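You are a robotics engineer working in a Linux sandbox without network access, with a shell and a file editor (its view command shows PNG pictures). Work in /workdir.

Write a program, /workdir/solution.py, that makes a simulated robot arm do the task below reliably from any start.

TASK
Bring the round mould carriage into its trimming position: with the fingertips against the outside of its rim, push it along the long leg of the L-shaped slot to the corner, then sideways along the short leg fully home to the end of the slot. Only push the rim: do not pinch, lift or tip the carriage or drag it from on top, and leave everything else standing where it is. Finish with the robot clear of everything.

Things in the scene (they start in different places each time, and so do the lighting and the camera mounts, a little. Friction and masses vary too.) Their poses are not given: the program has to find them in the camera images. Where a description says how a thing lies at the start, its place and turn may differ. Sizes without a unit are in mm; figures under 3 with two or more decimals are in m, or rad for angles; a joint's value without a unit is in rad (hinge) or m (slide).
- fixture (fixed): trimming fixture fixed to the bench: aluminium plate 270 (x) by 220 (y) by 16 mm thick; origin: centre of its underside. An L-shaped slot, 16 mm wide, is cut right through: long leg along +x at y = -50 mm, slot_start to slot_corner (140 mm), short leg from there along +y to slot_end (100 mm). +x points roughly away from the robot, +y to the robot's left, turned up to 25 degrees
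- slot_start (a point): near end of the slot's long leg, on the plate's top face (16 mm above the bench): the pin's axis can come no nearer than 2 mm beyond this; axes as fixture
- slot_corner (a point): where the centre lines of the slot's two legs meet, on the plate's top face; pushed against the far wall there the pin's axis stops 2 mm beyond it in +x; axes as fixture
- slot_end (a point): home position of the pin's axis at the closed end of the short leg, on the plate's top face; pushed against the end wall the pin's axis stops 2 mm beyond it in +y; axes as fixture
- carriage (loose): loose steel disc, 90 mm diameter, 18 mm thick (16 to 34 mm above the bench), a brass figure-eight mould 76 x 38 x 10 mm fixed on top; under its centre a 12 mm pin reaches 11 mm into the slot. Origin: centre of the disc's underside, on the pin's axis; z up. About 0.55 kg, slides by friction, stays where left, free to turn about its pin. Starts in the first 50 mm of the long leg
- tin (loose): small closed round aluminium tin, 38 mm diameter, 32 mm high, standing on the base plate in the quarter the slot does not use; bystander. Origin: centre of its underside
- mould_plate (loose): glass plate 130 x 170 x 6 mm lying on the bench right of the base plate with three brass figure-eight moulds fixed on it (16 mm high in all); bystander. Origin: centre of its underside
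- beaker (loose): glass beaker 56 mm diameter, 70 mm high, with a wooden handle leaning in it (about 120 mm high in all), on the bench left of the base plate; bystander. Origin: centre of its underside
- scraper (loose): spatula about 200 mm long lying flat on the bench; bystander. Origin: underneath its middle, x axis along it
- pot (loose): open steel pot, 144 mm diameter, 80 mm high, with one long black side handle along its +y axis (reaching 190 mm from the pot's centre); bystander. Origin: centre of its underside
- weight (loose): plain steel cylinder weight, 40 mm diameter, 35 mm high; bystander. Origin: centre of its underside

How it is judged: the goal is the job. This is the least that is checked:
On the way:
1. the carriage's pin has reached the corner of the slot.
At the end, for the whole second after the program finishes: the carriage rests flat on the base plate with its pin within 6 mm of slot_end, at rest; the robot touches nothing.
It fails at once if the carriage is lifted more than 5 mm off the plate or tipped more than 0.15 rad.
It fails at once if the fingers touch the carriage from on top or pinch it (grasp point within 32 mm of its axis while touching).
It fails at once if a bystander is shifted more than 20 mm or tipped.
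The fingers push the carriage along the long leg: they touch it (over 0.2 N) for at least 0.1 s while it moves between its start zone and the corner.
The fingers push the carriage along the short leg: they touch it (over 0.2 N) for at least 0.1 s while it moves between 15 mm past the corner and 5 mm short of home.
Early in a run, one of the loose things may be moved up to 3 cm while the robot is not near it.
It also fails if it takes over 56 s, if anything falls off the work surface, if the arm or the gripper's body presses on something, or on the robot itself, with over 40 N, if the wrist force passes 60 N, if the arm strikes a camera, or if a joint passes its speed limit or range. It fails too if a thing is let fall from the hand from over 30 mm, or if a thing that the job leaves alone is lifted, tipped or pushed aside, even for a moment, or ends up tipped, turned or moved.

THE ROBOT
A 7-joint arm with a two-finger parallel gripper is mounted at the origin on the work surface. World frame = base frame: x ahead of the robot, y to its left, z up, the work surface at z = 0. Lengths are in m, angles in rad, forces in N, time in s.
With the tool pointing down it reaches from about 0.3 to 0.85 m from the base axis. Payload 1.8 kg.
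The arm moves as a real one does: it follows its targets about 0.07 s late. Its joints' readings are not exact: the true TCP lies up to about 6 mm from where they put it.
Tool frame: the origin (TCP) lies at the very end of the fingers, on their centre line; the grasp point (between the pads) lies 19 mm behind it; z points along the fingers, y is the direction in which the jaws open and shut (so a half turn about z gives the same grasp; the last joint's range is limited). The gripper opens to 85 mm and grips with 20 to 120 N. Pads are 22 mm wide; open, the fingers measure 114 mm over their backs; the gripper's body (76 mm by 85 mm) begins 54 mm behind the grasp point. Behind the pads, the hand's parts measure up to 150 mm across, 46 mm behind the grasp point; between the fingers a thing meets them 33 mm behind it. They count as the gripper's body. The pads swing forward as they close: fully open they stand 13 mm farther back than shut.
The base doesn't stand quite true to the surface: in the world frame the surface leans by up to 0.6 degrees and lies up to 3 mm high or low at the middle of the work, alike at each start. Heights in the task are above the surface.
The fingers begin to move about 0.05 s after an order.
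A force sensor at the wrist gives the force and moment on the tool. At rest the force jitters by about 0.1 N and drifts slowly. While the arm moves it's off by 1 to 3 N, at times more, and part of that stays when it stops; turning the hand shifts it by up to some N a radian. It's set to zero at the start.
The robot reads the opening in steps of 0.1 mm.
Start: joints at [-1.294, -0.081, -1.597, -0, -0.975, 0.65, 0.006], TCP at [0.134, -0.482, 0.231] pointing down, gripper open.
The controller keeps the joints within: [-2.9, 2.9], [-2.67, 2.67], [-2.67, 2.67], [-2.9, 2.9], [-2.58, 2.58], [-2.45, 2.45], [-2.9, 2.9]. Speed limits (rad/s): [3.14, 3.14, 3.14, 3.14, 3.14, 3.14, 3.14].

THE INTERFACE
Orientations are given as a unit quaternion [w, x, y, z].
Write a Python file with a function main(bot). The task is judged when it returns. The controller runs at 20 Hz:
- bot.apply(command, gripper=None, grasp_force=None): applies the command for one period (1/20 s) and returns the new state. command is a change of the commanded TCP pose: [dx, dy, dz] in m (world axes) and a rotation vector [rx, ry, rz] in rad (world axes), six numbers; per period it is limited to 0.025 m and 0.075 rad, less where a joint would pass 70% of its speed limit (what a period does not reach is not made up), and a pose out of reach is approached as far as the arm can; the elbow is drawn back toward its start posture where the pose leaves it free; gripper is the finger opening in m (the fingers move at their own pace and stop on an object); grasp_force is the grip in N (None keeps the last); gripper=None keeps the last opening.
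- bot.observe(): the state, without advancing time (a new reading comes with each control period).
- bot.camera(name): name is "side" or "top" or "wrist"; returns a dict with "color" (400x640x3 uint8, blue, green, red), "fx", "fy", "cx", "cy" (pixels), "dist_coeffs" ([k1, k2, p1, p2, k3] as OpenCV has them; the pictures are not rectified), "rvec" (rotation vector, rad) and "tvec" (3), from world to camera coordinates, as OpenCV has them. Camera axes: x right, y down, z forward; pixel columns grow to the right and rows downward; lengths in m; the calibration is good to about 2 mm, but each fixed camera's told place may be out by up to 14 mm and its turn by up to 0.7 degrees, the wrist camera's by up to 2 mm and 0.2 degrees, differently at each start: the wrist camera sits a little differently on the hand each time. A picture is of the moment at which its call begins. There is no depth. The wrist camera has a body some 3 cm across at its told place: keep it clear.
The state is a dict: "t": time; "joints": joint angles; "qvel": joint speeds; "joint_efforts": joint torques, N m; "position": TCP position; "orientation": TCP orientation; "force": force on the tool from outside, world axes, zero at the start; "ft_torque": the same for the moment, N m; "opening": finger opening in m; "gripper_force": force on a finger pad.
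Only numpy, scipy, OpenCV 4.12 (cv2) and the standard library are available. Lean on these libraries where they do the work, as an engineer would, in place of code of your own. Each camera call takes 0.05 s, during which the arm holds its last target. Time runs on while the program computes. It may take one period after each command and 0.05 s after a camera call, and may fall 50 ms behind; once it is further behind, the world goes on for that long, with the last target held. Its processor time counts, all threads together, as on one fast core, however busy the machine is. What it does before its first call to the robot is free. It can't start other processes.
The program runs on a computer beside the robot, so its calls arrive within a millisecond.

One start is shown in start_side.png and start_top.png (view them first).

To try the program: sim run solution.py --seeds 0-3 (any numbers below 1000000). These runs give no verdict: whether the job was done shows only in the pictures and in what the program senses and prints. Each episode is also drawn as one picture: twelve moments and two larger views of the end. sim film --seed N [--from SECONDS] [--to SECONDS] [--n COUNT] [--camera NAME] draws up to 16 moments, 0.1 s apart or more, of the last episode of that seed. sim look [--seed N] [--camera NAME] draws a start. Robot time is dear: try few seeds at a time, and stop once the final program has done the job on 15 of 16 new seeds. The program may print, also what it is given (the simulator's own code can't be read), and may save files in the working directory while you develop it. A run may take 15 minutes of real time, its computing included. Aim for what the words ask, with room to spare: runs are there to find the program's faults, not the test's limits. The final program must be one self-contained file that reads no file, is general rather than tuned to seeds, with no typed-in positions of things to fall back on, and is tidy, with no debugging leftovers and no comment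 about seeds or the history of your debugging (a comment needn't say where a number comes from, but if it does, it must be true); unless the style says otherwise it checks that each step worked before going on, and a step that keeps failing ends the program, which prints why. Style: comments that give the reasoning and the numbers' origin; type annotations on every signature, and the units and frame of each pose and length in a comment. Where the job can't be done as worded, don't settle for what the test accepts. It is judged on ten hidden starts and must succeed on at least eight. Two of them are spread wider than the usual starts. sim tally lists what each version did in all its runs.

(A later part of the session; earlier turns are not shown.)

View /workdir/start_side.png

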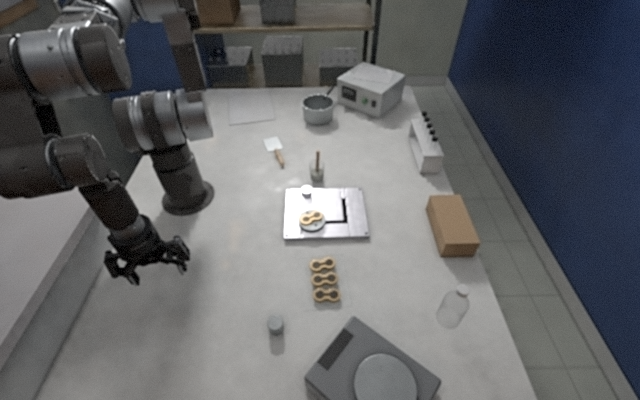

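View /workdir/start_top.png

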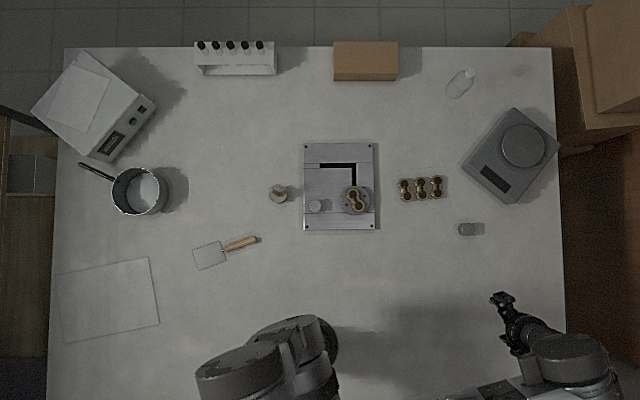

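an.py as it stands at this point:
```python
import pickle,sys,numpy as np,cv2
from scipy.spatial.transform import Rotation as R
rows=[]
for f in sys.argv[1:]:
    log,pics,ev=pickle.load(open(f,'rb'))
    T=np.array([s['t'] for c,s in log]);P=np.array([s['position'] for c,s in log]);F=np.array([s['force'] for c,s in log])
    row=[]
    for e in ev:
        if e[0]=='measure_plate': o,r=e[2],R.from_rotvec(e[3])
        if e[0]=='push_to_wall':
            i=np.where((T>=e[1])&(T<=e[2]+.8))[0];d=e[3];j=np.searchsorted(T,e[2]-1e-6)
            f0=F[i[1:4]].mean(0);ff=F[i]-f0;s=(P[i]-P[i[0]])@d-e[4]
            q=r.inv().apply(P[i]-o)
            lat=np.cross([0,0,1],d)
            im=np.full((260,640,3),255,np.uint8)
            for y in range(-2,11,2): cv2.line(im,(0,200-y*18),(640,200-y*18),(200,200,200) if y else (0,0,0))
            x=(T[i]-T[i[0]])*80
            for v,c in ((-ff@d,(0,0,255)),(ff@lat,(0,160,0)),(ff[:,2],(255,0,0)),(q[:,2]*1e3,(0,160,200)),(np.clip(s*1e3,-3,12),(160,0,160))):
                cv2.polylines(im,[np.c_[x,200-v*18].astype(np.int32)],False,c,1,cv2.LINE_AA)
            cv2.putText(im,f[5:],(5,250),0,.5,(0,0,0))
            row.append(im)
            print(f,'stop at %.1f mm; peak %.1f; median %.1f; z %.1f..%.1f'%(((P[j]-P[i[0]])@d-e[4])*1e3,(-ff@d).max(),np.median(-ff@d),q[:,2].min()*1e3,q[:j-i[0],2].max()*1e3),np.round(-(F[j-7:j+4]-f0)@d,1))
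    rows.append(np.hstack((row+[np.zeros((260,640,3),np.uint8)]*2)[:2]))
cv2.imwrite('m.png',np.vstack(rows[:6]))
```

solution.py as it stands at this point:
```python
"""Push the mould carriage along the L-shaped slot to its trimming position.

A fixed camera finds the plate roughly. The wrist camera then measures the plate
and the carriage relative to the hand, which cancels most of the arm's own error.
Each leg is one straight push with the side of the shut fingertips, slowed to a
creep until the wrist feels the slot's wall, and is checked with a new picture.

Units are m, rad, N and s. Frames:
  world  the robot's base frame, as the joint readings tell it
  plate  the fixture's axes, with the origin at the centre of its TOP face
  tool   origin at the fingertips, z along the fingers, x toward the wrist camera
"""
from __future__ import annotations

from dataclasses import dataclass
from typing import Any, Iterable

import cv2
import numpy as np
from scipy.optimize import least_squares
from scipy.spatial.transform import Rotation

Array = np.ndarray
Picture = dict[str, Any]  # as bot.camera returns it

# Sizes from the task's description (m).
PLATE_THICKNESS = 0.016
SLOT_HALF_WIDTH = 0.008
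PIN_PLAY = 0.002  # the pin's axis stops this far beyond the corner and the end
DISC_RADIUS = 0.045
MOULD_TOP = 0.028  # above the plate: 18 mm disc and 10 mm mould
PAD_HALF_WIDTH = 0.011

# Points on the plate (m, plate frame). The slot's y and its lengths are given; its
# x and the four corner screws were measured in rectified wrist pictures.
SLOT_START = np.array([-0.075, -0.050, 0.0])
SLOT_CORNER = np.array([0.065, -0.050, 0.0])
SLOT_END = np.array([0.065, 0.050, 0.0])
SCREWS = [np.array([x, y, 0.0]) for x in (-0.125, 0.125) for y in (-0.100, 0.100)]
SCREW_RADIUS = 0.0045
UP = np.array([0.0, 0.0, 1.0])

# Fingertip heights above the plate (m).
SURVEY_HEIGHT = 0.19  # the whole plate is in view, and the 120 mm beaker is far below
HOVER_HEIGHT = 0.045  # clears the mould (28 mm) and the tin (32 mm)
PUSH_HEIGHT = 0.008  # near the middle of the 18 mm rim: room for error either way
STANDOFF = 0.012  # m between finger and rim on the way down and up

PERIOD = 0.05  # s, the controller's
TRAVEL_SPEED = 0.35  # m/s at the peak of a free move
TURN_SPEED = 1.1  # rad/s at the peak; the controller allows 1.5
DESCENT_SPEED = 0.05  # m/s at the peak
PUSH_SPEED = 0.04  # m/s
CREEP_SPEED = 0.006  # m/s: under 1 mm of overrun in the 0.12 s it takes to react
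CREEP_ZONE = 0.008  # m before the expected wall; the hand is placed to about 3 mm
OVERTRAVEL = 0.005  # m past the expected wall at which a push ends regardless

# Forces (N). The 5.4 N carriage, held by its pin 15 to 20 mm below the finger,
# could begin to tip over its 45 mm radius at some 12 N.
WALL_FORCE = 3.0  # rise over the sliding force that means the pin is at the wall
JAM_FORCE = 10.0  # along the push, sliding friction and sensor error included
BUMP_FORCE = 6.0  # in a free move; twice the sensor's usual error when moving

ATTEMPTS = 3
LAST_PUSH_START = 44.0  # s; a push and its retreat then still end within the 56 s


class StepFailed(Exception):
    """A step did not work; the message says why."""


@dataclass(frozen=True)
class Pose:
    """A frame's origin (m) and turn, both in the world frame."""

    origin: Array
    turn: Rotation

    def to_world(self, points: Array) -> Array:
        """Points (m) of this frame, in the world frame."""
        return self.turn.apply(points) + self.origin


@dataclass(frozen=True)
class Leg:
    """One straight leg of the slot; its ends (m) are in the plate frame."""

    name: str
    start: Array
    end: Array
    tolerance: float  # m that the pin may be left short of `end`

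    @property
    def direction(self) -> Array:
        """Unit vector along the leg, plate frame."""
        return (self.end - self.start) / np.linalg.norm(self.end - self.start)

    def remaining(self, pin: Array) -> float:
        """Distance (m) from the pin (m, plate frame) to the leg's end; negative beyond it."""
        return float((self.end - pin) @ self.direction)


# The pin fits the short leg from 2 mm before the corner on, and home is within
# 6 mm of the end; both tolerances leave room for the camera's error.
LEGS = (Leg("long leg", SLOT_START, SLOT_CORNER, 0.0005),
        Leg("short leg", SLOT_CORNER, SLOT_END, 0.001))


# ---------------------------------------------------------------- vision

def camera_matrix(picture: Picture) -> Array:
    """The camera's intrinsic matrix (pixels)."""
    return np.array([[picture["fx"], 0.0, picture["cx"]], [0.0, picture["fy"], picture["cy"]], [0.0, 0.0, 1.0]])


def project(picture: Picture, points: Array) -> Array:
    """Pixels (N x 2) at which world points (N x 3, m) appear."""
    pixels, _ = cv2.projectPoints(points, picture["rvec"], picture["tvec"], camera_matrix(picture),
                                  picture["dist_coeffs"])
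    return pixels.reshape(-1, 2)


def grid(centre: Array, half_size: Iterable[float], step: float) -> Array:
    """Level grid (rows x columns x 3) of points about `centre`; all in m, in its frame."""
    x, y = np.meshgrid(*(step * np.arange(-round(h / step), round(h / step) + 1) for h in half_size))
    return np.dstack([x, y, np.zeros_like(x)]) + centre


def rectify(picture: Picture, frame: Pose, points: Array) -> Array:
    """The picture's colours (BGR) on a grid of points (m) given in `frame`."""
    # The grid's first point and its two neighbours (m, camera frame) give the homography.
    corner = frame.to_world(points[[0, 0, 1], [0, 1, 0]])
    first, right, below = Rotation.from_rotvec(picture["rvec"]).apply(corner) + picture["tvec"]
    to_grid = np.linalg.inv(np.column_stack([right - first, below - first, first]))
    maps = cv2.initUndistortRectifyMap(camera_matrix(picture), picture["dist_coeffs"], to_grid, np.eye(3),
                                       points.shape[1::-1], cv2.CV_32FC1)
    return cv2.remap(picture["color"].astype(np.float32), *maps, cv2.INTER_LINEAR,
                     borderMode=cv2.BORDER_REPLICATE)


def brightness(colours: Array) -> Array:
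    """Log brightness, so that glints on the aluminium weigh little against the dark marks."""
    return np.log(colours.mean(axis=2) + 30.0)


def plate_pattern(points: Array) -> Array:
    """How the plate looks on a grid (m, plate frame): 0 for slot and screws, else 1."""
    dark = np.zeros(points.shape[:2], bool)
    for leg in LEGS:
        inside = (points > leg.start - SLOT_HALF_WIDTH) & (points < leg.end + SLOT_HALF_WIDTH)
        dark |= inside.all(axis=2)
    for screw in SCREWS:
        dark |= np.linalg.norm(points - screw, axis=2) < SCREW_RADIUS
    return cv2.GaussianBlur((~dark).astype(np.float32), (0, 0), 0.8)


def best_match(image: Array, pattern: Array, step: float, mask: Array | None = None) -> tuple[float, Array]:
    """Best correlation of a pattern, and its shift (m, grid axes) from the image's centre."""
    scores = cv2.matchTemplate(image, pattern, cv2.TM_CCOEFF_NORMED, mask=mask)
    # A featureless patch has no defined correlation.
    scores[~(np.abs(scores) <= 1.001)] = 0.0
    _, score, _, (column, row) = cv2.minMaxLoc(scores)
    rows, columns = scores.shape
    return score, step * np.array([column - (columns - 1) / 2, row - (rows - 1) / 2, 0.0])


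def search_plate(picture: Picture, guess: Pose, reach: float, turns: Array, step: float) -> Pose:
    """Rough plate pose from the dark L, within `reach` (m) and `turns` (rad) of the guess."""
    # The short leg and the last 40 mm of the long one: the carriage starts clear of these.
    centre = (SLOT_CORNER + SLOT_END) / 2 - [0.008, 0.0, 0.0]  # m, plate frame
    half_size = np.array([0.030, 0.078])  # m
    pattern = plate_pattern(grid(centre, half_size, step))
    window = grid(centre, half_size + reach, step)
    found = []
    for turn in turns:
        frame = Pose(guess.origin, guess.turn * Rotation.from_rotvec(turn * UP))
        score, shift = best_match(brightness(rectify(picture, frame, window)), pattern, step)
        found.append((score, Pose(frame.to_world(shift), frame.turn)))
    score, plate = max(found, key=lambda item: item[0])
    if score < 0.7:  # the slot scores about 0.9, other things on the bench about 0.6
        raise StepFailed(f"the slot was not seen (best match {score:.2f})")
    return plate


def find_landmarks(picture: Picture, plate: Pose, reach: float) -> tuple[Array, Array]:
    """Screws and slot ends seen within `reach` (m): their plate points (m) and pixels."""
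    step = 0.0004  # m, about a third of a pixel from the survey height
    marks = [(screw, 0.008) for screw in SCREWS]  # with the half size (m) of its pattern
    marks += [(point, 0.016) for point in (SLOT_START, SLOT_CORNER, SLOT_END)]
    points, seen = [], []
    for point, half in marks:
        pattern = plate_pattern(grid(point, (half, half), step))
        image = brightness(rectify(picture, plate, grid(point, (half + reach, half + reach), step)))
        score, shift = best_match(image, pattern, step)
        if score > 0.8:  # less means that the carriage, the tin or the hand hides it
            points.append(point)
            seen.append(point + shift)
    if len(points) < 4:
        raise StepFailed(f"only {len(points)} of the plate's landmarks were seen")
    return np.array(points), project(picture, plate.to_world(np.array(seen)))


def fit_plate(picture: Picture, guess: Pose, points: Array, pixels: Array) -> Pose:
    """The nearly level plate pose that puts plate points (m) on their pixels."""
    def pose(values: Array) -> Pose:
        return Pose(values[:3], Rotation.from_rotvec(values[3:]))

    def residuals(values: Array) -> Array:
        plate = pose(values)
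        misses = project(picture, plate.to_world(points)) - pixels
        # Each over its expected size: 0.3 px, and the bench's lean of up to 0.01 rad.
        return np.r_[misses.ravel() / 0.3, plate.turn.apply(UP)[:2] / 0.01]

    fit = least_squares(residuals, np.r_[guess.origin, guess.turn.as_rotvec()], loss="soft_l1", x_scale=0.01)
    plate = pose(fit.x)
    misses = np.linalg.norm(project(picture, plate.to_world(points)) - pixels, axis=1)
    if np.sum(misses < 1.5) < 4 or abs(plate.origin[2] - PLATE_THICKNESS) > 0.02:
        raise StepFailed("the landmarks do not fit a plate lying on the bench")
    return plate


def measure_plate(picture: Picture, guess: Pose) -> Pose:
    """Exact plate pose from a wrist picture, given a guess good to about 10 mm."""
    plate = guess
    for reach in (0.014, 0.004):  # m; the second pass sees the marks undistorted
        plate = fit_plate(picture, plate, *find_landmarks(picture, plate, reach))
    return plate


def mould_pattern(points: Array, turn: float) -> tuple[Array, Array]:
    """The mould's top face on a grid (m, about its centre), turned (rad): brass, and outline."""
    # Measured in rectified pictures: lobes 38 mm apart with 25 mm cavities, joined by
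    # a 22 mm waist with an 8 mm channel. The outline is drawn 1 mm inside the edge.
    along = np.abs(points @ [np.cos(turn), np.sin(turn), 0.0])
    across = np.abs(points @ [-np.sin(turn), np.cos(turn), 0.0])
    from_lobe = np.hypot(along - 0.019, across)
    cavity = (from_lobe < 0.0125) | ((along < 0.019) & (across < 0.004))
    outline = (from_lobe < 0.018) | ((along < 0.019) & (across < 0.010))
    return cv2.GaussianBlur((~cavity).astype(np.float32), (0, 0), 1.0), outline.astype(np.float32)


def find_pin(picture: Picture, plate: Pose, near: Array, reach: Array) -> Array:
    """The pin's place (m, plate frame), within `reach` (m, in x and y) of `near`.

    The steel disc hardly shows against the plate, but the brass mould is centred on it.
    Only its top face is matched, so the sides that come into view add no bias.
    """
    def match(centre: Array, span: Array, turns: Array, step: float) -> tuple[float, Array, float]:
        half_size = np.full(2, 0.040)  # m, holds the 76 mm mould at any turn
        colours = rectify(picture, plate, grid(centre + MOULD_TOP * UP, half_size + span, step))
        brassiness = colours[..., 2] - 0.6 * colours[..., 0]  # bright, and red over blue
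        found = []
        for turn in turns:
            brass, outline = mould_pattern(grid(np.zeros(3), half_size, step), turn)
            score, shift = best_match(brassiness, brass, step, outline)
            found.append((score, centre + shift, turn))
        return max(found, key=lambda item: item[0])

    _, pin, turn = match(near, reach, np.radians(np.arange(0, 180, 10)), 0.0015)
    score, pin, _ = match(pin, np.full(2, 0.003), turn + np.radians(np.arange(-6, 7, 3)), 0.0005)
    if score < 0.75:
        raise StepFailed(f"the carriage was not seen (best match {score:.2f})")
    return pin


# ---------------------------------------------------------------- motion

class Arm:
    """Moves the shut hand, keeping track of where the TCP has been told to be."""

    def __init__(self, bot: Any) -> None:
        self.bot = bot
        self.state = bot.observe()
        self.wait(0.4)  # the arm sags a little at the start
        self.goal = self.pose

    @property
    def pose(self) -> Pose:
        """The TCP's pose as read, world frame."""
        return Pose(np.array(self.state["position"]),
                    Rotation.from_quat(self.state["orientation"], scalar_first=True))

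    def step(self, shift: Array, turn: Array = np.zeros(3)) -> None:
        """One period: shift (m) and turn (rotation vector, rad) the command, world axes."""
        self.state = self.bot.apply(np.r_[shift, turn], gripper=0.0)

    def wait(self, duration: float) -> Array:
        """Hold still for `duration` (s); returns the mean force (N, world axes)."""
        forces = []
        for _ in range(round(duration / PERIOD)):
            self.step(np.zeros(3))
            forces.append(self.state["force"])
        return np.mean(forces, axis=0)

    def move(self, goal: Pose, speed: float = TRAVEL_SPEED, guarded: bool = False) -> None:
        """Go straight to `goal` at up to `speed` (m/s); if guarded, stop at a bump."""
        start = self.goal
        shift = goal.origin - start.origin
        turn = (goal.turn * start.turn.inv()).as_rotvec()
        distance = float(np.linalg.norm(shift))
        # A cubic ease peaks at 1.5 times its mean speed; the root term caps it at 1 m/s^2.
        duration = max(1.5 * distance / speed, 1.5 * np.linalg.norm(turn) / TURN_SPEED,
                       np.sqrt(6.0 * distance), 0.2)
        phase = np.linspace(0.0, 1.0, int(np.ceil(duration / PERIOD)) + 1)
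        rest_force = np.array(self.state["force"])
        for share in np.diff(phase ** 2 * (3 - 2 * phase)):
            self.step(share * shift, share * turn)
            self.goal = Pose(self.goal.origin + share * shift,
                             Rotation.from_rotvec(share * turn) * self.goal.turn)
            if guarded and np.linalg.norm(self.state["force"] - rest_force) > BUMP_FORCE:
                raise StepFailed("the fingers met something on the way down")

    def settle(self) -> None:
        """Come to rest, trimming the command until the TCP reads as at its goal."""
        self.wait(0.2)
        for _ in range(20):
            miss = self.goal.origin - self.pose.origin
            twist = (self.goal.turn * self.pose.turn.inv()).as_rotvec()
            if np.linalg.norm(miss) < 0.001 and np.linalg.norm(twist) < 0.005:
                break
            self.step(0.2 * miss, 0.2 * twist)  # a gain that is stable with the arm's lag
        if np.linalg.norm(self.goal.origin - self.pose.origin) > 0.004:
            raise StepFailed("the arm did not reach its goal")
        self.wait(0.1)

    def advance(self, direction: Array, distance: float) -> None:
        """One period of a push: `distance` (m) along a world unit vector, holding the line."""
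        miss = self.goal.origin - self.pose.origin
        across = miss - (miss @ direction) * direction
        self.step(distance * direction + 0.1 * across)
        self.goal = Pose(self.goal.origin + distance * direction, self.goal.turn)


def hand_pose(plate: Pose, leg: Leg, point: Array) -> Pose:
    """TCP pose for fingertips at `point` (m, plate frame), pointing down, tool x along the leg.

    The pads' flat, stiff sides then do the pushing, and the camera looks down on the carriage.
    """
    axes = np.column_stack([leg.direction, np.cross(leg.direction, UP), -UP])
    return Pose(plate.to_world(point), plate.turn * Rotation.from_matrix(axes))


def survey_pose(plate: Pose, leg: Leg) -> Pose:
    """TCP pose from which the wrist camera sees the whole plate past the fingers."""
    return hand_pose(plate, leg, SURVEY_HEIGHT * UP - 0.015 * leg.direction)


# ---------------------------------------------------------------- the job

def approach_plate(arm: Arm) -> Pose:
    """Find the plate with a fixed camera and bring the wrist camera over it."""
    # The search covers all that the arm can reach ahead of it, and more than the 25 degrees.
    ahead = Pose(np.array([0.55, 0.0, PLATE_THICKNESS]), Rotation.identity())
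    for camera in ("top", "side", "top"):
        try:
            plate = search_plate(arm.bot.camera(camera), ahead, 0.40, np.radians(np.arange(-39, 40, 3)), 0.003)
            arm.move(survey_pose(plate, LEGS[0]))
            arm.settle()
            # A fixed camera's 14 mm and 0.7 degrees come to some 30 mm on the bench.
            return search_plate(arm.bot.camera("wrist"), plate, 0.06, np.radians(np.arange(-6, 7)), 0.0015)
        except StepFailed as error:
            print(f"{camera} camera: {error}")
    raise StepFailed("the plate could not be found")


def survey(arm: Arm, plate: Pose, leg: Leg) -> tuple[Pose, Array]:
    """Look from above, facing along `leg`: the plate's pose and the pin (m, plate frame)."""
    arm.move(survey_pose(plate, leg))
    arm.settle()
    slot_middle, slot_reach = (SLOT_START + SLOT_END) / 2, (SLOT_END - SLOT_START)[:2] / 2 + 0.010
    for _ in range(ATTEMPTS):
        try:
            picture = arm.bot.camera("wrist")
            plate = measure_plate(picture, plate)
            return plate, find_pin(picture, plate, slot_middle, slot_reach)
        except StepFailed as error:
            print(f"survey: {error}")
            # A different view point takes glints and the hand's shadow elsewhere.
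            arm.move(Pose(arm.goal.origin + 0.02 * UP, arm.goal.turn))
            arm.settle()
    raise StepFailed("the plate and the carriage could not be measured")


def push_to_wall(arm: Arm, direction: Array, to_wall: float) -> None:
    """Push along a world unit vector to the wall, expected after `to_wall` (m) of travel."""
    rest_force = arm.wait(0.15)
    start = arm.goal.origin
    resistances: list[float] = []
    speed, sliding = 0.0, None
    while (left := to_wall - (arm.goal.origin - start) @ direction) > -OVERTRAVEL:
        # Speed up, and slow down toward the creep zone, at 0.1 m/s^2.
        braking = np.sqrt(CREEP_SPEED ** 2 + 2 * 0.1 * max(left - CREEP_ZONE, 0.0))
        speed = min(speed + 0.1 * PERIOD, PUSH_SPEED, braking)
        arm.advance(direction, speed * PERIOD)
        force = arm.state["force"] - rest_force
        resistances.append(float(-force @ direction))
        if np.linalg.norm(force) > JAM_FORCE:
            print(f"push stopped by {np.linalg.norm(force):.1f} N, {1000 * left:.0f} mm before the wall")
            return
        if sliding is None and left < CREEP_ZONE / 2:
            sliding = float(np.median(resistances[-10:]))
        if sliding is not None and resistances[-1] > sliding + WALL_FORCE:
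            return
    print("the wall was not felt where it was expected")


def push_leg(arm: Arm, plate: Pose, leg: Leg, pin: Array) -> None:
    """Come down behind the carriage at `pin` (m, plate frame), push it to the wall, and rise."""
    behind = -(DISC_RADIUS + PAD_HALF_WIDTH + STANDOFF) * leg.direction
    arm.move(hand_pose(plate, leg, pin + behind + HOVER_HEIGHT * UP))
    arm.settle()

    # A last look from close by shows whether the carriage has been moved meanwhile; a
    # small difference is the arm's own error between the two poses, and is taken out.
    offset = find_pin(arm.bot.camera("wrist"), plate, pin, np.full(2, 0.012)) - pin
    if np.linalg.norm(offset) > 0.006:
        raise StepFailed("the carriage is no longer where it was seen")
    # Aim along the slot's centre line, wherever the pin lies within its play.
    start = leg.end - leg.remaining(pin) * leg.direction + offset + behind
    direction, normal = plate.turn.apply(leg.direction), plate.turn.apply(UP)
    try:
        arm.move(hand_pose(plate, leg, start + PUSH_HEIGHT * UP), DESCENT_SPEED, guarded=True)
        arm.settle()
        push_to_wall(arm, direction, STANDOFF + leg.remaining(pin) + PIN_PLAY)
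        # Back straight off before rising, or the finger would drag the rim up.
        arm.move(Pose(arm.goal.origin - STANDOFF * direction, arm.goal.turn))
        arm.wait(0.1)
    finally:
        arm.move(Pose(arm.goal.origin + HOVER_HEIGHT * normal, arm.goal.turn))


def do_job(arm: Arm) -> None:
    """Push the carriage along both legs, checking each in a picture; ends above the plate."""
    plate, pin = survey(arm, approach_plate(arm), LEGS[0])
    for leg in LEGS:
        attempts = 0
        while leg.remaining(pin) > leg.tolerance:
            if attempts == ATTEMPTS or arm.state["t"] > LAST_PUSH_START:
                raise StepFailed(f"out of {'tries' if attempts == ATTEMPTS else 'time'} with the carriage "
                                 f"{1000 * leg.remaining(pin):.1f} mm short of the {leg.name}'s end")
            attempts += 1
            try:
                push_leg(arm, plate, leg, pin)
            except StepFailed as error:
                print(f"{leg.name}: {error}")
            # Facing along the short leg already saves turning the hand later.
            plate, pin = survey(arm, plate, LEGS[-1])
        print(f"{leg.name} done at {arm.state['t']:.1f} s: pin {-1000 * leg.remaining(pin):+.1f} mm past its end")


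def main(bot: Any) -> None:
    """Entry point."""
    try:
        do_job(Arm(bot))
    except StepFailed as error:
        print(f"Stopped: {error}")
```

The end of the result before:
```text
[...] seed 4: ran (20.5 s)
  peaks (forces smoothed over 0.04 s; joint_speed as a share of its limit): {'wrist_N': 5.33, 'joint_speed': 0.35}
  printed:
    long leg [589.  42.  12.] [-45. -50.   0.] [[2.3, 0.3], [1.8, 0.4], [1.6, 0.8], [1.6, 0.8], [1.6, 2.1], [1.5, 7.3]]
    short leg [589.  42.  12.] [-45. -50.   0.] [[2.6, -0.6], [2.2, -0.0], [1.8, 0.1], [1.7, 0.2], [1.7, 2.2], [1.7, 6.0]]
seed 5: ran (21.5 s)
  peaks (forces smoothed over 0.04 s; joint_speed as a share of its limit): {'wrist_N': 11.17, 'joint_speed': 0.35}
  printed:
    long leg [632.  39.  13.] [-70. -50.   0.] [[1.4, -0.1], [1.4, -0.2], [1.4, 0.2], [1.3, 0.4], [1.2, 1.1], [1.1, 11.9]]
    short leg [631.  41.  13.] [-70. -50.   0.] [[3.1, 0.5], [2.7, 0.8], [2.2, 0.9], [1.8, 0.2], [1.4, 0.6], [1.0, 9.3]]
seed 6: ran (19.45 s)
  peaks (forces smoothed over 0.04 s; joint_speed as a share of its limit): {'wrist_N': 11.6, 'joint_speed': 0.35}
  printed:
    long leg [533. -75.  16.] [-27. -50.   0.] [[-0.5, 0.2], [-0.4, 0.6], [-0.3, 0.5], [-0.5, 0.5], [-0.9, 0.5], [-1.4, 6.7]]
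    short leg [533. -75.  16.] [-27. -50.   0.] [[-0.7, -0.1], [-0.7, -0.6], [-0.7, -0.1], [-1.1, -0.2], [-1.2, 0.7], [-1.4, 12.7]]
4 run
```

```bash
cd /workdir; python3 - <<'E'
s=open('solution.py').read()
def rep(a,b,n=1):
    global s
    assert s.count(a)==n,(a,s.count(a)); s=s.replace(a,b)
rep("PUSH_HEIGHT = 0.008  # near the middle of the 18 mm rim: room for error either way",
    "PUSH_HEIGHT = 0.009  # mid-rim: the camera is good to 2 mm, the arm holds height to 4 mm")
rep("OVERTRAVEL = 0.005  # m past the expected wall at which a push ends regardless",
    "OVERTRAVEL = 0.007  # m past the expected wall, at most: those 3 mm plus the arm's give and lag")
rep("JAM_FORCE = 10.0  # along the push, sliding friction and sensor error included",
    "JAM_FORCE = 10.0  # total force that ends a push anywhere; sliding takes about 2")
rep("key=lambda item: item[0]","key=itemgetter(0)",2)
rep("from typing","from operator import itemgetter\nfrom typing")
rep("""            arm.move(survey_pose(plate, LEGS[0]))
            arm.settle()
""","""            arm.move(survey_pose(plate, LEGS[0]))
            arm.wait(STILL_TIME)
""")
rep("""    arm.move(survey_pose(plate, leg))
    arm.settle()
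""","""    arm.move(survey_pose(plate, leg))
    arm.wait(STILL_TIME)
""")
rep("""arm.goal.turn))
            arm.settle()
    raise""","""arm.goal.turn))
            arm.wait(STILL_TIME)
    raise""")
rep("TRAVEL_SPEED = 0.35","STILL_TIME = 0.4  # s for the arm to come to rest before a picture\nTRAVEL_SPEED = 0.35")
rep("self.wait(0.4)  # the arm sags","self.wait(STILL_TIME)  # the arm sags")
rep("""            if np.linalg.norm(miss) < 0.001 and np.linalg.norm(twist) < 0.005:
""","""            # Trimming any finer (m, rad) would only wind up against the joints' friction.
            if np.linalg.norm(miss) < 0.0015 and np.linalg.norm(twist) < 0.008:
""")
rep('''    """The mould's top face on a grid (m, about its centre), turned (rad): brass, and outline."""''',
    '''    """Brass and outline images of the mould's top, on a grid (m) about its centre, turned (rad)."""''')
rep('''turns: Array, step: float) -> tuple[float, Array, float]:
''','''turns: Array, step: float) -> tuple[float, Array, float]:
        """Best score, place (m, plate frame) and turn (rad) within `span` (m) of `centre`."""
''')
rep('''"""Rough plate pose from the dark L, within `reach` (m) and `turns` (rad) of the guess."""''',
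 '''"""Plate pose from the dark L, to `step` (m), within `reach` (m) and `turns` (rad) of the guess."""''')
rep('''    def pose(values: Array) -> Pose:
''','''    def pose(values: Array) -> Pose:
        """From an origin (m) and a rotation vector (rad), world frame."""
''')
rep('''    def residuals(values: Array) -> Array:
''','''    def residuals(values: Array) -> Array:
        """Pixel misses and the plate's lean, without units."""
''')
rep("""        if sliding is None and left < CREEP_ZONE / 2:
""","""        # The sliding force is taken while creeping, just short of the wall, so that it
        # carries the same friction and sensor error as the readings compared with it.
        if sliding is None and left < CREEP_ZONE / 2:
""")
open('solution.py','w').write(s)
E
cat > inj.py <<'E'

_sv=survey; _pw=push_to_wall; _n=[0,0]
def survey(arm,plate,leg):
    p,pin=_sv(arm,plate,leg); _n[0]+=1
    return p,(pin+[0.025,0,0] if _n[0]==1 else pin)
def push_to_wall(arm,d,w):
    _n[1]+=1
    return _pw(arm,d,w-0.014 if _n[1]==1 else w)
E
cat solution.py tail.py > dev.py; cat solution.py inj.py tail.py > dev3.py; rm data/r_*
sim run dev3.py --seeds 7 | grep -v drawn; sim run dev.py --seeds 8-12 | grep -v drawn; python3 an.py data/r_*
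```

View /workdir/m.png

```text
seed 7: ran (43.32 s, 0.07 s of it while the program computed)
  peaks (forces smoothed over 0.04 s; joint_speed as a share of its limit): {'wrist_N': 5.73, 'joint_speed': 0.34}
  printed:
       pin 4.0 [-59. -50.]
    long leg: the carriage was not seen (best match 0.61)
       pin 8.5 [-59. -50.]
       pin 11.2 [-58. -47.]
    the wall was not felt where it was expected
       pin 22.0 [ 59.5 -50.5]
       pin 24.6 [ 60.5 -49. ]
       pin 32.1 [ 67.5 -51.5]
    long leg done at 32.1 s: pin +2.5 mm past its end
       pin 33.6 [ 67.5 -50.5]
       pin 41.9 [67. 52.]
    short leg done at 41.9 s: pin +2.0 mm past its end
    data/r_539_-48.pkl
1 run
seed 8: ran (28.01 s, 0.06 s of it while the program computed)
  peaks (forces smoothed over 0.04 s; joint_speed as a share of its limit): {'wrist_N': 6.86, 'joint_speed': 0.33}
  printed:
       pin 4.7 [-32.5 -50. ]
       pin 6.5 [-32. -49.]
       pin 16.6 [ 67.  -50.5]
    long leg done at 16.6 s: pin +2.0 mm past its end
       pin 18.1 [ 67.5 -50. ]
       pin 26.6 [67.5 52. ]
    short leg done at 26.6 s: pin +2.0 mm past its end
    data/r_544_136.pkl
seed 9: ran (27.25 s, 0.05 s of it while the program computed)
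  peaks (forces smoothed over 0.04 s; joint_speed as a share of its limit): {'wrist_N': 7.59, 'joint_speed': 0.33}
  printed:
       pin 4.5 [-40. -50.]
       pin 6.3 [-39.5 -49. ]
       pin 16.1 [ 67.5 -50.5]
    long leg done at 16.1 s: pin +2.5 mm past its end
       pin 17.6 [ 67.5 -50. ]
       pin 25.9 [67.5 52. ]
    short leg done at 25.9 s: pin +2.0 mm past its end
    data/r_497_69.pkl
seed 10: ran (27.42 s, 0.07 s of it while the program computed)
  peaks (forces smoothed over 0.04 s; joint_speed as a share of its limit): {'wrist_N': 8.08, 'joint_speed': 0.33}
  printed:
       pin 3.8 [-49.5 -50. ]
       pin 5.5 [-48.5 -49. ]
       pin 15.8 [ 67.  -50.5]
    long leg done at 15.8 s: pin +2.0 mm past its end
       pin 17.3 [ 68. -50.]
       pin 26.0 [67.  52.5]
    short leg done at 26.0 s: pin +2.5 mm past its end
    data/r_503_-111.pkl
seed 11: ran (29.07 s, 0.17 s of it while the program computed)
  peaks (forces smoothed over 0.04 s; joint_speed as a share of its limit): {'wrist_N': 5.47, 'joint_speed': 0.33}
  printed:
       pin 4.2 [-66. -50.]
       pin 6.5 [-65.5 -48.5]
       pin 17.6 [ 67. -51.]
    long leg done at 17.6 s: pin +2.0 mm past its end
       pin 19.0 [ 67. -50.]
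       pin 27.7 [67. 52.]
    short leg done at 27.7 s: pin +2.0 mm past its end
    data/r_581_-73.pkl
seed 12: ran (28.05 s, 0.05 s of it while the program computed)
  peaks (forces smoothed over 0.04 s; joint_speed as a share of its limit): {'wrist_N': 5.91, 'joint_speed': 0.34}
  printed:
       pin 4.5 [-57. -50.]
       pin 6.4 [-56.  -49.5]
       pin 16.9 [ 67.  -51.5]
    long leg done at 16.9 s: pin +2.0 mm past its end
       pin 18.3 [ 67.5 -50.5]
       pin 26.6 [67. 52.]
    short leg done at 26.6 s: pin +2.0 mm past its end
    data/r_574_58.pkl
5 run
data/r_497_69.pkl stop at -0.3 mm; peak 5.8; median 1.6; z 6.5..10.0 [1.4 1.6 2.  2.5 3.1 3.6 4.3 4.9 5.8 5.6 5.1]
data/r_497_69.pkl stop at -0.9 mm; peak 5.1; median 0.9; z 6.4..9.7 [0.8 1.1 0.7 0.9 1.9 2.1 3.4 4.5 5.1 4.8 4.3]
data/r_503_-111.pkl stop at 1.2 mm; peak 5.8; median 1.7; z 6.2..9.6 [1.4 1.8 2.2 2.5 3.1 3.9 4.2 4.9 5.8 5.6 5.1]
data/r_503_-111.pkl stop at 1.9 mm; peak 5.9; median 1.3; z 6.9..9.8 [1.3 1.6 1.3 1.5 2.5 3.3 4.2 5.2 5.9 5.6 4.8]
data/r_539_-48.pkl stop at -7.2 mm; peak 1.2; median 0.5; z 5.9..9.5 [ 1.1  0.6  0.5  0.7  0.8  0.8  0.9  0.6  0.8  0.2 -0.6]
data/r_539_-48.pkl stop at 1.4 mm; peak 4.6; median 0.4; z 5.4..9.6 [0.5 0.5 1.4 1.8 1.9 2.8 3.2 4.  4.6 4.1 3.4]
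data/r_539_-48.pkl stop at -0.8 mm; peak 4.9; median 0.3; z 7.5..11.3 [0.5 0.5 0.4 0.5 1.5 1.9 2.9 3.8 4.9 4.4 4.4]
data/r_544_136.pkl stop at 1.9 mm; peak 5.1; median 0.7; z 7.3..9.5 [0.7 1.  1.6 1.8 2.5 2.9 3.5 4.3 5.1 4.9 4.5]
data/r_544_136.pkl stop at 0.9 mm; peak 5.6; median 1.0; z 6.5..9.9 [1.2 1.3 1.4 1.6 2.5 2.9 3.9 4.6 5.6 5.1 4.4]
data/r_574_58.pkl stop at -0.4 mm; peak 5.1; median 1.3; z 8.5..9.4 [1.3 1.1 1.9 2.2 2.7 3.1 3.9 4.6 5.1 5.  4.7]
data/r_574_58.pkl stop at -0.7 mm; peak 5.5; median 1.2; z 6.9..9.7 [1.1 1.2 1.  1.5 2.3 2.8 3.7 4.8 5.5 5.2 4.7]
data/r_581_-73.pkl stop at 2.0 mm; peak 5.1; median 1.3; z 5.9..9.8 [1.3 1.3 1.9 2.1 2.2 2.9 3.5 4.5 5.1 4.7 4.3]
data/r_581_-73.pkl stop at 1.1 mm; peak 5.3; median 0.8; z 7.4..9.7 [1.3 1.3 0.9 1.4 2.2 2.6 3.4 4.8 5.3 4.9 4.7]
```

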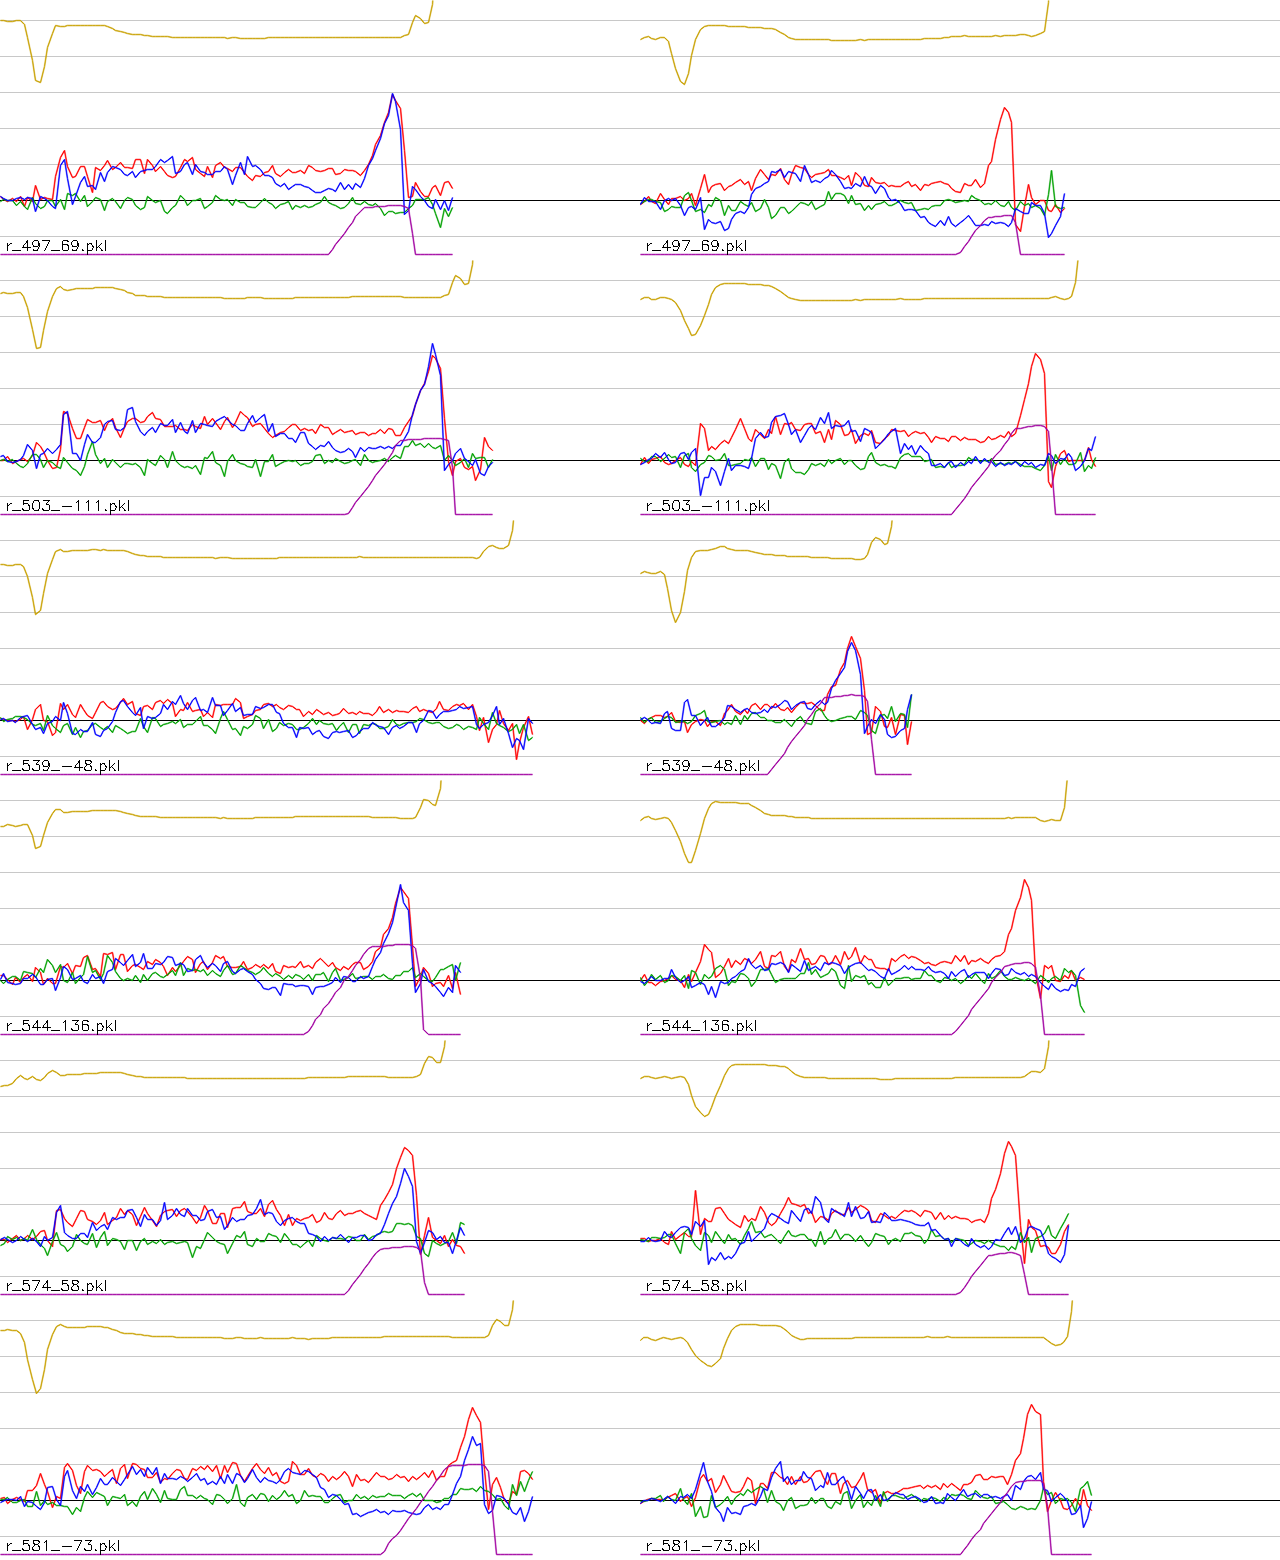

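```bash
cd /workdir; sed -i 's/^LAST_PUSH_START = 44.0.*/LAST_PUSH_START = 42.0  # s; a push and its check take up to 13 s of the 56 s allowed/' solution.py
cat > marg.py <<'E'
import pickle,glob,numpy as np,solution as S
from solution import *
np.set_printoptions(precision=2,suppress=True,linewidth=170)
sc=[];bm=S.best_match
def w(*a): r=bm(*a); sc.append(r[0]); return r
S.best_match=w
ahead = Pose(np.array([0.55, 0.0, PLATE_THICKNESS]), Rotation.identity())
d=pickle.load(open('data/p0.pkl','rb'))
for n in('top','side'):
    sc.clear();p=search_plate(d[n],ahead,.4,np.radians(np.arange(-39,40,3)),.003);print(n,p.origin*1e3,max(sc))
rng=np.random.default_rng(0)
for f in sorted(glob.glob('data/r_*')):
    log,pics,ev=pickle.load(open(f,'rb'))
    e=[x for x in ev if x[0]=='measure_plate'][0];pl=Pose(e[2],Rotation.from_rotvec(e[3]))
    for gain in (1,.45,2.0):
        out=[]
        for n,s,c in pics:
            c=dict(c)
            if gain!=1: c['color']=np.clip(c['color']*gain+rng.normal(0,3,c['color'].shape),0,255).astype(np.uint8)
            sc.clear()
            try:
                if n=='top': search_plate(c,ahead,.4,np.radians(np.arange(-39,40,3)),.003); out.append('top %.2f'%max(sc))
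                elif s['position'][2]>.15:
                    p=measure_plate(c,pl);l=np.sort(sc[-7:]);sc.clear();pin=find_pin(c,p,(SLOT_START + SLOT_END) / 2, (SLOT_END - SLOT_START)[:2] / 2 + 0.010)
                    out.append('[%d %.2f %.2f z%.1f m%.2f]'%((l>.8).sum(),l[0],l[1],p.origin[2]*1e3,max(sc[-5:])))
            except StepFailed as x: out.append(str(x))
        print(f[7:],gain,*out)
E
python3 marg.py
```

```text
top [505. 219.  16.] 0.9251493811607361
side [517. 186.  16.] 0.9083353281021118
497_69.pkl 1 top 0.93 [6 0.63 0.94 z14.6 m0.95] [6 0.67 0.94 z14.2 m0.96] [6 0.64 0.92 z14.5 m0.95] [6 0.11 0.94 z14.7 m0.96]
497_69.pkl 0.45 top 0.93 [6 0.62 0.93 z14.6 m0.92] [6 0.67 0.93 z14.1 m0.92] [6 0.63 0.92 z14.4 m0.92] [6 0.11 0.93 z14.4 m0.93]
497_69.pkl 2.0 top 0.93 [6 0.63 0.93 z14.6 m0.96] [6 0.67 0.93 z14.2 m0.96] [6 0.64 0.93 z14.5 m0.95] [6 0.11 0.94 z14.6 m0.96]
503_-111.pkl 1 top 0.96 [6 0.44 0.92 z13.2 m0.96] [6 0.44 0.92 z13.5 m0.96] [6 0.64 0.91 z13.6 m0.96] [6 -0.08 0.92 z13.1 m0.97]
503_-111.pkl 0.45 top 0.97 [6 0.44 0.91 z13.1 m0.94] [6 0.44 0.92 z13.6 m0.94] [6 0.64 0.92 z13.5 m0.93] [6 -0.07 0.94 z13.0 m0.95]
503_-111.pkl 2.0 top 0.96 [6 0.44 0.92 z13.3 m0.94] [6 0.44 0.94 z13.5 m0.94] [6 0.64 0.87 z13.4 m0.96] [6 -0.07 0.89 z13.1 m0.97]
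539_-48.pkl 1 top 0.94 [6 0.12 0.93 z14.4 m0.94] [6 0.13 0.93 z14.3 m0.94] [6 0.53 0.93 z14.5 m0.96] [6 0.65 0.90 z14.6 m0.96] [6 0.63 0.91 z14.6 m0.95] [6 -0.06 0.91 z14.4 m0.97]
539_-48.pkl 0.45 top 0.94 [6 0.12 0.93 z14.2 m0.92] [6 0.13 0.93 z14.5 m0.92] [6 0.53 0.92 z14.7 m0.94] [6 0.63 0.92 z14.7 m0.92] [6 0.63 0.93 z14.6 m0.92] [6 -0.06 0.93 z14.4 m0.95]
539_-48.pkl 2.0 top 0.93 [6 0.13 0.94 z14.4 m0.94] [6 0.14 0.93 z14.5 m0.95] [6 0.54 0.92 z14.5 m0.94] [6 0.64 0.88 z14.5 m0.96] [6 0.63 0.89 z14.8 m0.96] [6 -0.05 0.89 z14.4 m0.97]
544_136.pkl 1 top 0.94 [6 0.41 0.92 z14.0 m0.96] [6 0.41 0.93 z14.0 m0.96] [6 0.66 0.90 z14.1 m0.96] [6 -0.05 0.89 z14.1 m0.97]
544_136.pkl 0.45 top 0.95 [6 0.41 0.93 z14.2 m0.93] [6 0.42 0.93 z14.0 m0.93] [6 0.65 0.92 z14.2 m0.93] [6 -0.05 0.90 z13.8 m0.94]
544_136.pkl 2.0 top 0.94 [6 0.41 0.89 z14.0 m0.96] [6 0.40 0.90 z14.0 m0.96] [6 0.66 0.89 z14.2 m0.96] [6 -0.06 0.87 z14.1 m0.97]
574_58.pkl 1 top 0.93 [6 0.12 0.93 z14.8 m0.96] [6 0.14 0.92 z14.8 m0.96] [6 -0.02 0.91 z14.8 m0.96] [6 0.43 0.89 z14.6 m0.97]
574_58.pkl 0.45 top 0.94 [6 0.12 0.93 z15.1 m0.94] [6 0.14 0.92 z14.8 m0.94] [6 -0.00 0.93 z15.0 m0.93] [6 0.42 0.91 z14.8 m0.94]
574_58.pkl 2.0 top 0.94 [6 0.13 0.89 z15.1 m0.95] [6 0.15 0.88 z14.8 m0.95] [6 -0.04 0.88 z14.8 m0.96] [6 0.43 0.86 z14.7 m0.97]
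581_-73.pkl 1 top 0.94 [6 0.45 0.93 z13.2 m0.96] [6 0.48 0.93 z13.5 m0.96] [6 -0.17 0.90 z13.6 m0.95] [6 0.42 0.90 z13.2 m0.97]
581_-73.pkl 0.45 top 0.95 [6 0.44 0.92 z13.6 m0.94] [6 0.48 0.93 z13.5 m0.93] [6 -0.16 0.92 z13.4 m0.92] [6 0.43 0.91 z13.2 m0.94]
581_-73.pkl 2.0 top 0.94 [6 0.45 0.93 z13.3 m0.96] [6 0.48 0.93 z13.2 m0.96] [6 -0.17 0.88 z13.5 m0.95] [6 0.42 0.88 z13.1 m0.97]
```

```bash
cd /workdir; sim run solution.py --seeds 100-107
```

```text
seed 100: ran (27.85 s)
  peaks (forces smoothed over 0.04 s; joint_speed as a share of its limit): {'wrist_N': 5.85, 'joint_speed': 0.33}
  printed:
    long leg done at 16.4 s: pin +2.5 mm past its end
    short leg done at 26.5 s: pin +2.0 mm past its end
seed 101: ran (28.9 s, 0.15 s of it while the program computed)
  peaks (forces smoothed over 0.04 s; joint_speed as a share of its limit): {'wrist_N': 6.07, 'joint_speed': 0.34}
  printed:
    long leg done at 17.6 s: pin +2.5 mm past its end
    short leg done at 27.6 s: pin +2.0 mm past its end
seed 102: ran (27.51 s, 0.06 s of it while the program computed)
  peaks (forces smoothed over 0.04 s; joint_speed as a share of its limit): {'wrist_N': 6.42, 'joint_speed': 0.33}
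  printed:
    long leg done at 16.0 s: pin +2.5 mm past its end
    short leg done at 26.2 s: pin +2.0 mm past its end
seed 103: ran (27.5 s)
  peaks (forces smoothed over 0.04 s; joint_speed as a share of its limit): {'wrist_N': 6.76, 'joint_speed': 0.33}
  printed:
    long leg done at 15.8 s: pin +2.0 mm past its end
    short leg done at 26.1 s: pin +2.0 mm past its end
seed 104: ran (28.77 s, 0.07 s of it while the program computed)
  peaks (forces smoothed over 0.04 s; joint_speed as a share of its limit): {'wrist_N': 5.31, 'joint_speed': 0.34}
  printed:
    long leg done at 17.3 s: pin +2.5 mm past its end
    short leg done at 27.4 s: pin +2.0 mm past its end
seed 105: ran (28.36 s, 0.11 s of it while the program computed)
  peaks (forces smoothed over 0.04 s; joint_speed as a share of its limit): {'wrist_N': 6.56, 'joint_speed': 0.33}
  printed:
    long leg done at 17.2 s: pin +2.5 mm past its end
    short leg done at 26.9 s: pin +2.0 mm past its end
seed 106: ran (26.85 s)
  peaks (forces smoothed over 0.04 s; joint_speed as a share of its limit): {'wrist_N': 6.46, 'joint_speed': 0.33}
  printed:
    long leg done at 15.5 s: pin +2.0 mm past its end
    short leg done at 25.5 s: pin +2.0 mm past its end
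seed 107: ran (28.02 s, 0.07 s of it while the program computed)
  peaks (forces smoothed over 0.04 s; joint_speed as a share of its limit): {'wrist_N': 6.55, 'joint_speed': 0.33}
  printed:
    long leg done at 16.9 s: pin +2.0 mm past its end
    short leg done at 26.6 s: pin +2.0 mm past its end
seed 100 drawn, picture: /workdir/pics/film_23_100.png
seed 101 drawn, picture: /workdir/pics/film_23_101.png
seed 102 drawn, picture: /workdir/pics/film_23_102.png
seed 103 drawn, picture: /workdir/pics/film_23_103.png
seed 104 drawn, picture: /workdir/pics/film_23_104.png
seed 105 drawn, picture: /workdir/pics/film_23_105.png
seed 106 drawn, picture: /workdir/pics/film_23_106.png
seed 107 drawn, picture: /workdir/pics/film_23_107.png
8 run
```

```bash
cd /workdir; sim run solution.py --seeds 108-115 | grep -v drawn; python3 -c "
import cv2,glob,numpy as np
ims=[cv2.imread(glob.glob(f'pics/film_*_{s}.png')[0])[675:,:600] for s in range(100,116)]
ims=[cv2.resize(i[:340],None,fx=.66,fy=.66,interpolation=cv2.INTER_AREA) for i in ims]
cv2.imwrite('m.png',np.vstack([np.hstack(ims[i:i+4]) for i in range(0,16,4)]))"; sim tally
```

View /workdir/m.png

```text
seed 108: ran (28.2 s, 0.15 s of it while the program computed)
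  peaks (forces smoothed over 0.04 s; joint_speed as a share of its limit): {'wrist_N': 6.75, 'joint_speed': 0.33}
  printed:
    long leg done at 16.8 s: pin +2.0 mm past its end
    short leg done at 26.9 s: pin +2.0 mm past its end
seed 109: ran (27.95 s, 0.05 s of it while the program computed)
  peaks (forces smoothed over 0.04 s; joint_speed as a share of its limit): {'wrist_N': 6.97, 'joint_speed': 0.33}
  printed:
    long leg done at 16.8 s: pin +2.0 mm past its end
    short leg done at 26.6 s: pin +2.0 mm past its end
seed 110: ran (28.62 s, 0.12 s of it while the program computed)
  peaks (forces smoothed over 0.04 s; joint_speed as a share of its limit): {'wrist_N': 6.64, 'joint_speed': 0.33}
  printed:
    long leg done at 17.3 s: pin +2.5 mm past its end
    short leg done at 27.3 s: pin +2.0 mm past its end
seed 111: ran (29.12 s, 0.07 s of it while the program computed)
  peaks (forces smoothed over 0.04 s; joint_speed as a share of its limit): {'wrist_N': 5.39, 'joint_speed': 0.34}
  printed:
    long leg done at 17.9 s: pin +2.0 mm past its end
    short leg done at 27.8 s: pin +2.0 mm past its end
seed 112: ran (29.25 s, 0.05 s of it while the program computed)
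  peaks (forces smoothed over 0.04 s; joint_speed as a share of its limit): {'wrist_N': 6.06, 'joint_speed': 0.34}
  printed:
    long leg done at 17.4 s: pin +2.5 mm past its end
    short leg done at 27.9 s: pin +2.0 mm past its end
seed 113: ran (27.45 s)
  peaks (forces smoothed over 0.04 s; joint_speed as a share of its limit): {'wrist_N': 6.51, 'joint_speed': 0.34}
  printed:
    long leg done at 16.6 s: pin +2.0 mm past its end
    short leg done at 26.1 s: pin +2.0 mm past its end
seed 114: ran (27.0 s, 0.05 s of it while the program computed)
  peaks (forces smoothed over 0.04 s; joint_speed as a share of its limit): {'wrist_N': 7.21, 'joint_speed': 0.34}
  printed:
    long leg done at 15.2 s: pin +2.0 mm past its end
    short leg done at 25.6 s: pin +2.0 mm past its end
seed 115: ran (28.75 s)
  peaks (forces smoothed over 0.04 s; joint_speed as a share of its limit): {'wrist_N': 5.75, 'joint_speed': 0.33}
  printed:
    long leg done at 16.8 s: pin +2.0 mm past its end
    short leg done at 27.4 s: pin +2.0 mm past its end
8 run
version 1, probe.py: 1 runs, on seeds 1; peak wrist force 1 N, highest fall 0 mm, largest shift of a thing to be left alone 0 mm
version 2, probe.py: 2 runs, on seeds 1-2; peak wrist force 2 N, highest fall 0 mm, largest shift of a thing to be left alone 0 mm
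version 3, dev.py: 2 runs, on seeds 1-2; peak wrist force 7 N, highest fall 0 mm, largest shift of a thing to be left alone 0 mm
version 4, dev2.py: 4 runs, on seeds 3-6; peak wrist force 12 N, highest fall 0 mm, largest shift of a thing to be left alone 0 mm
version 5, dev3.py: 1 runs, on seeds 7; peak wrist force 6 N, highest fall 0 mm, largest shift of a thing to be left alone 0 mm
version 6, dev.py: 5 runs, on seeds 8-12; peak wrist force 8 N, highest fall 0 mm, largest shift of a thing to be left alone 0 mm
version 7, solution.py as it stands: 16 runs, on seeds 100-115; peak wrist force 7 N, highest fall 0 mm, largest shift of a thing to be left alone 0 mm
```

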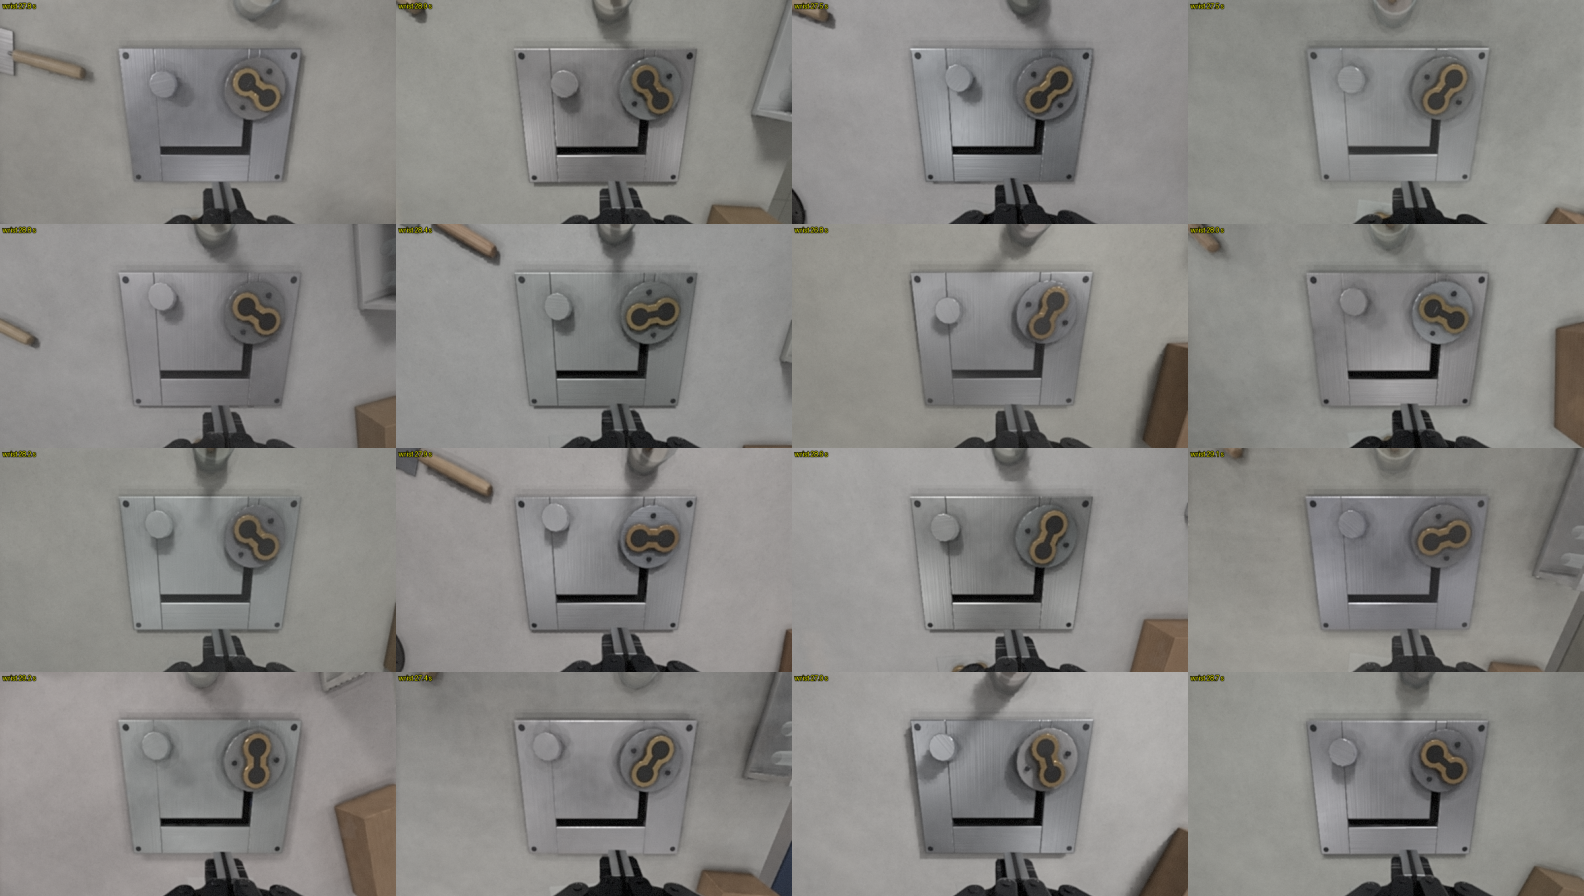

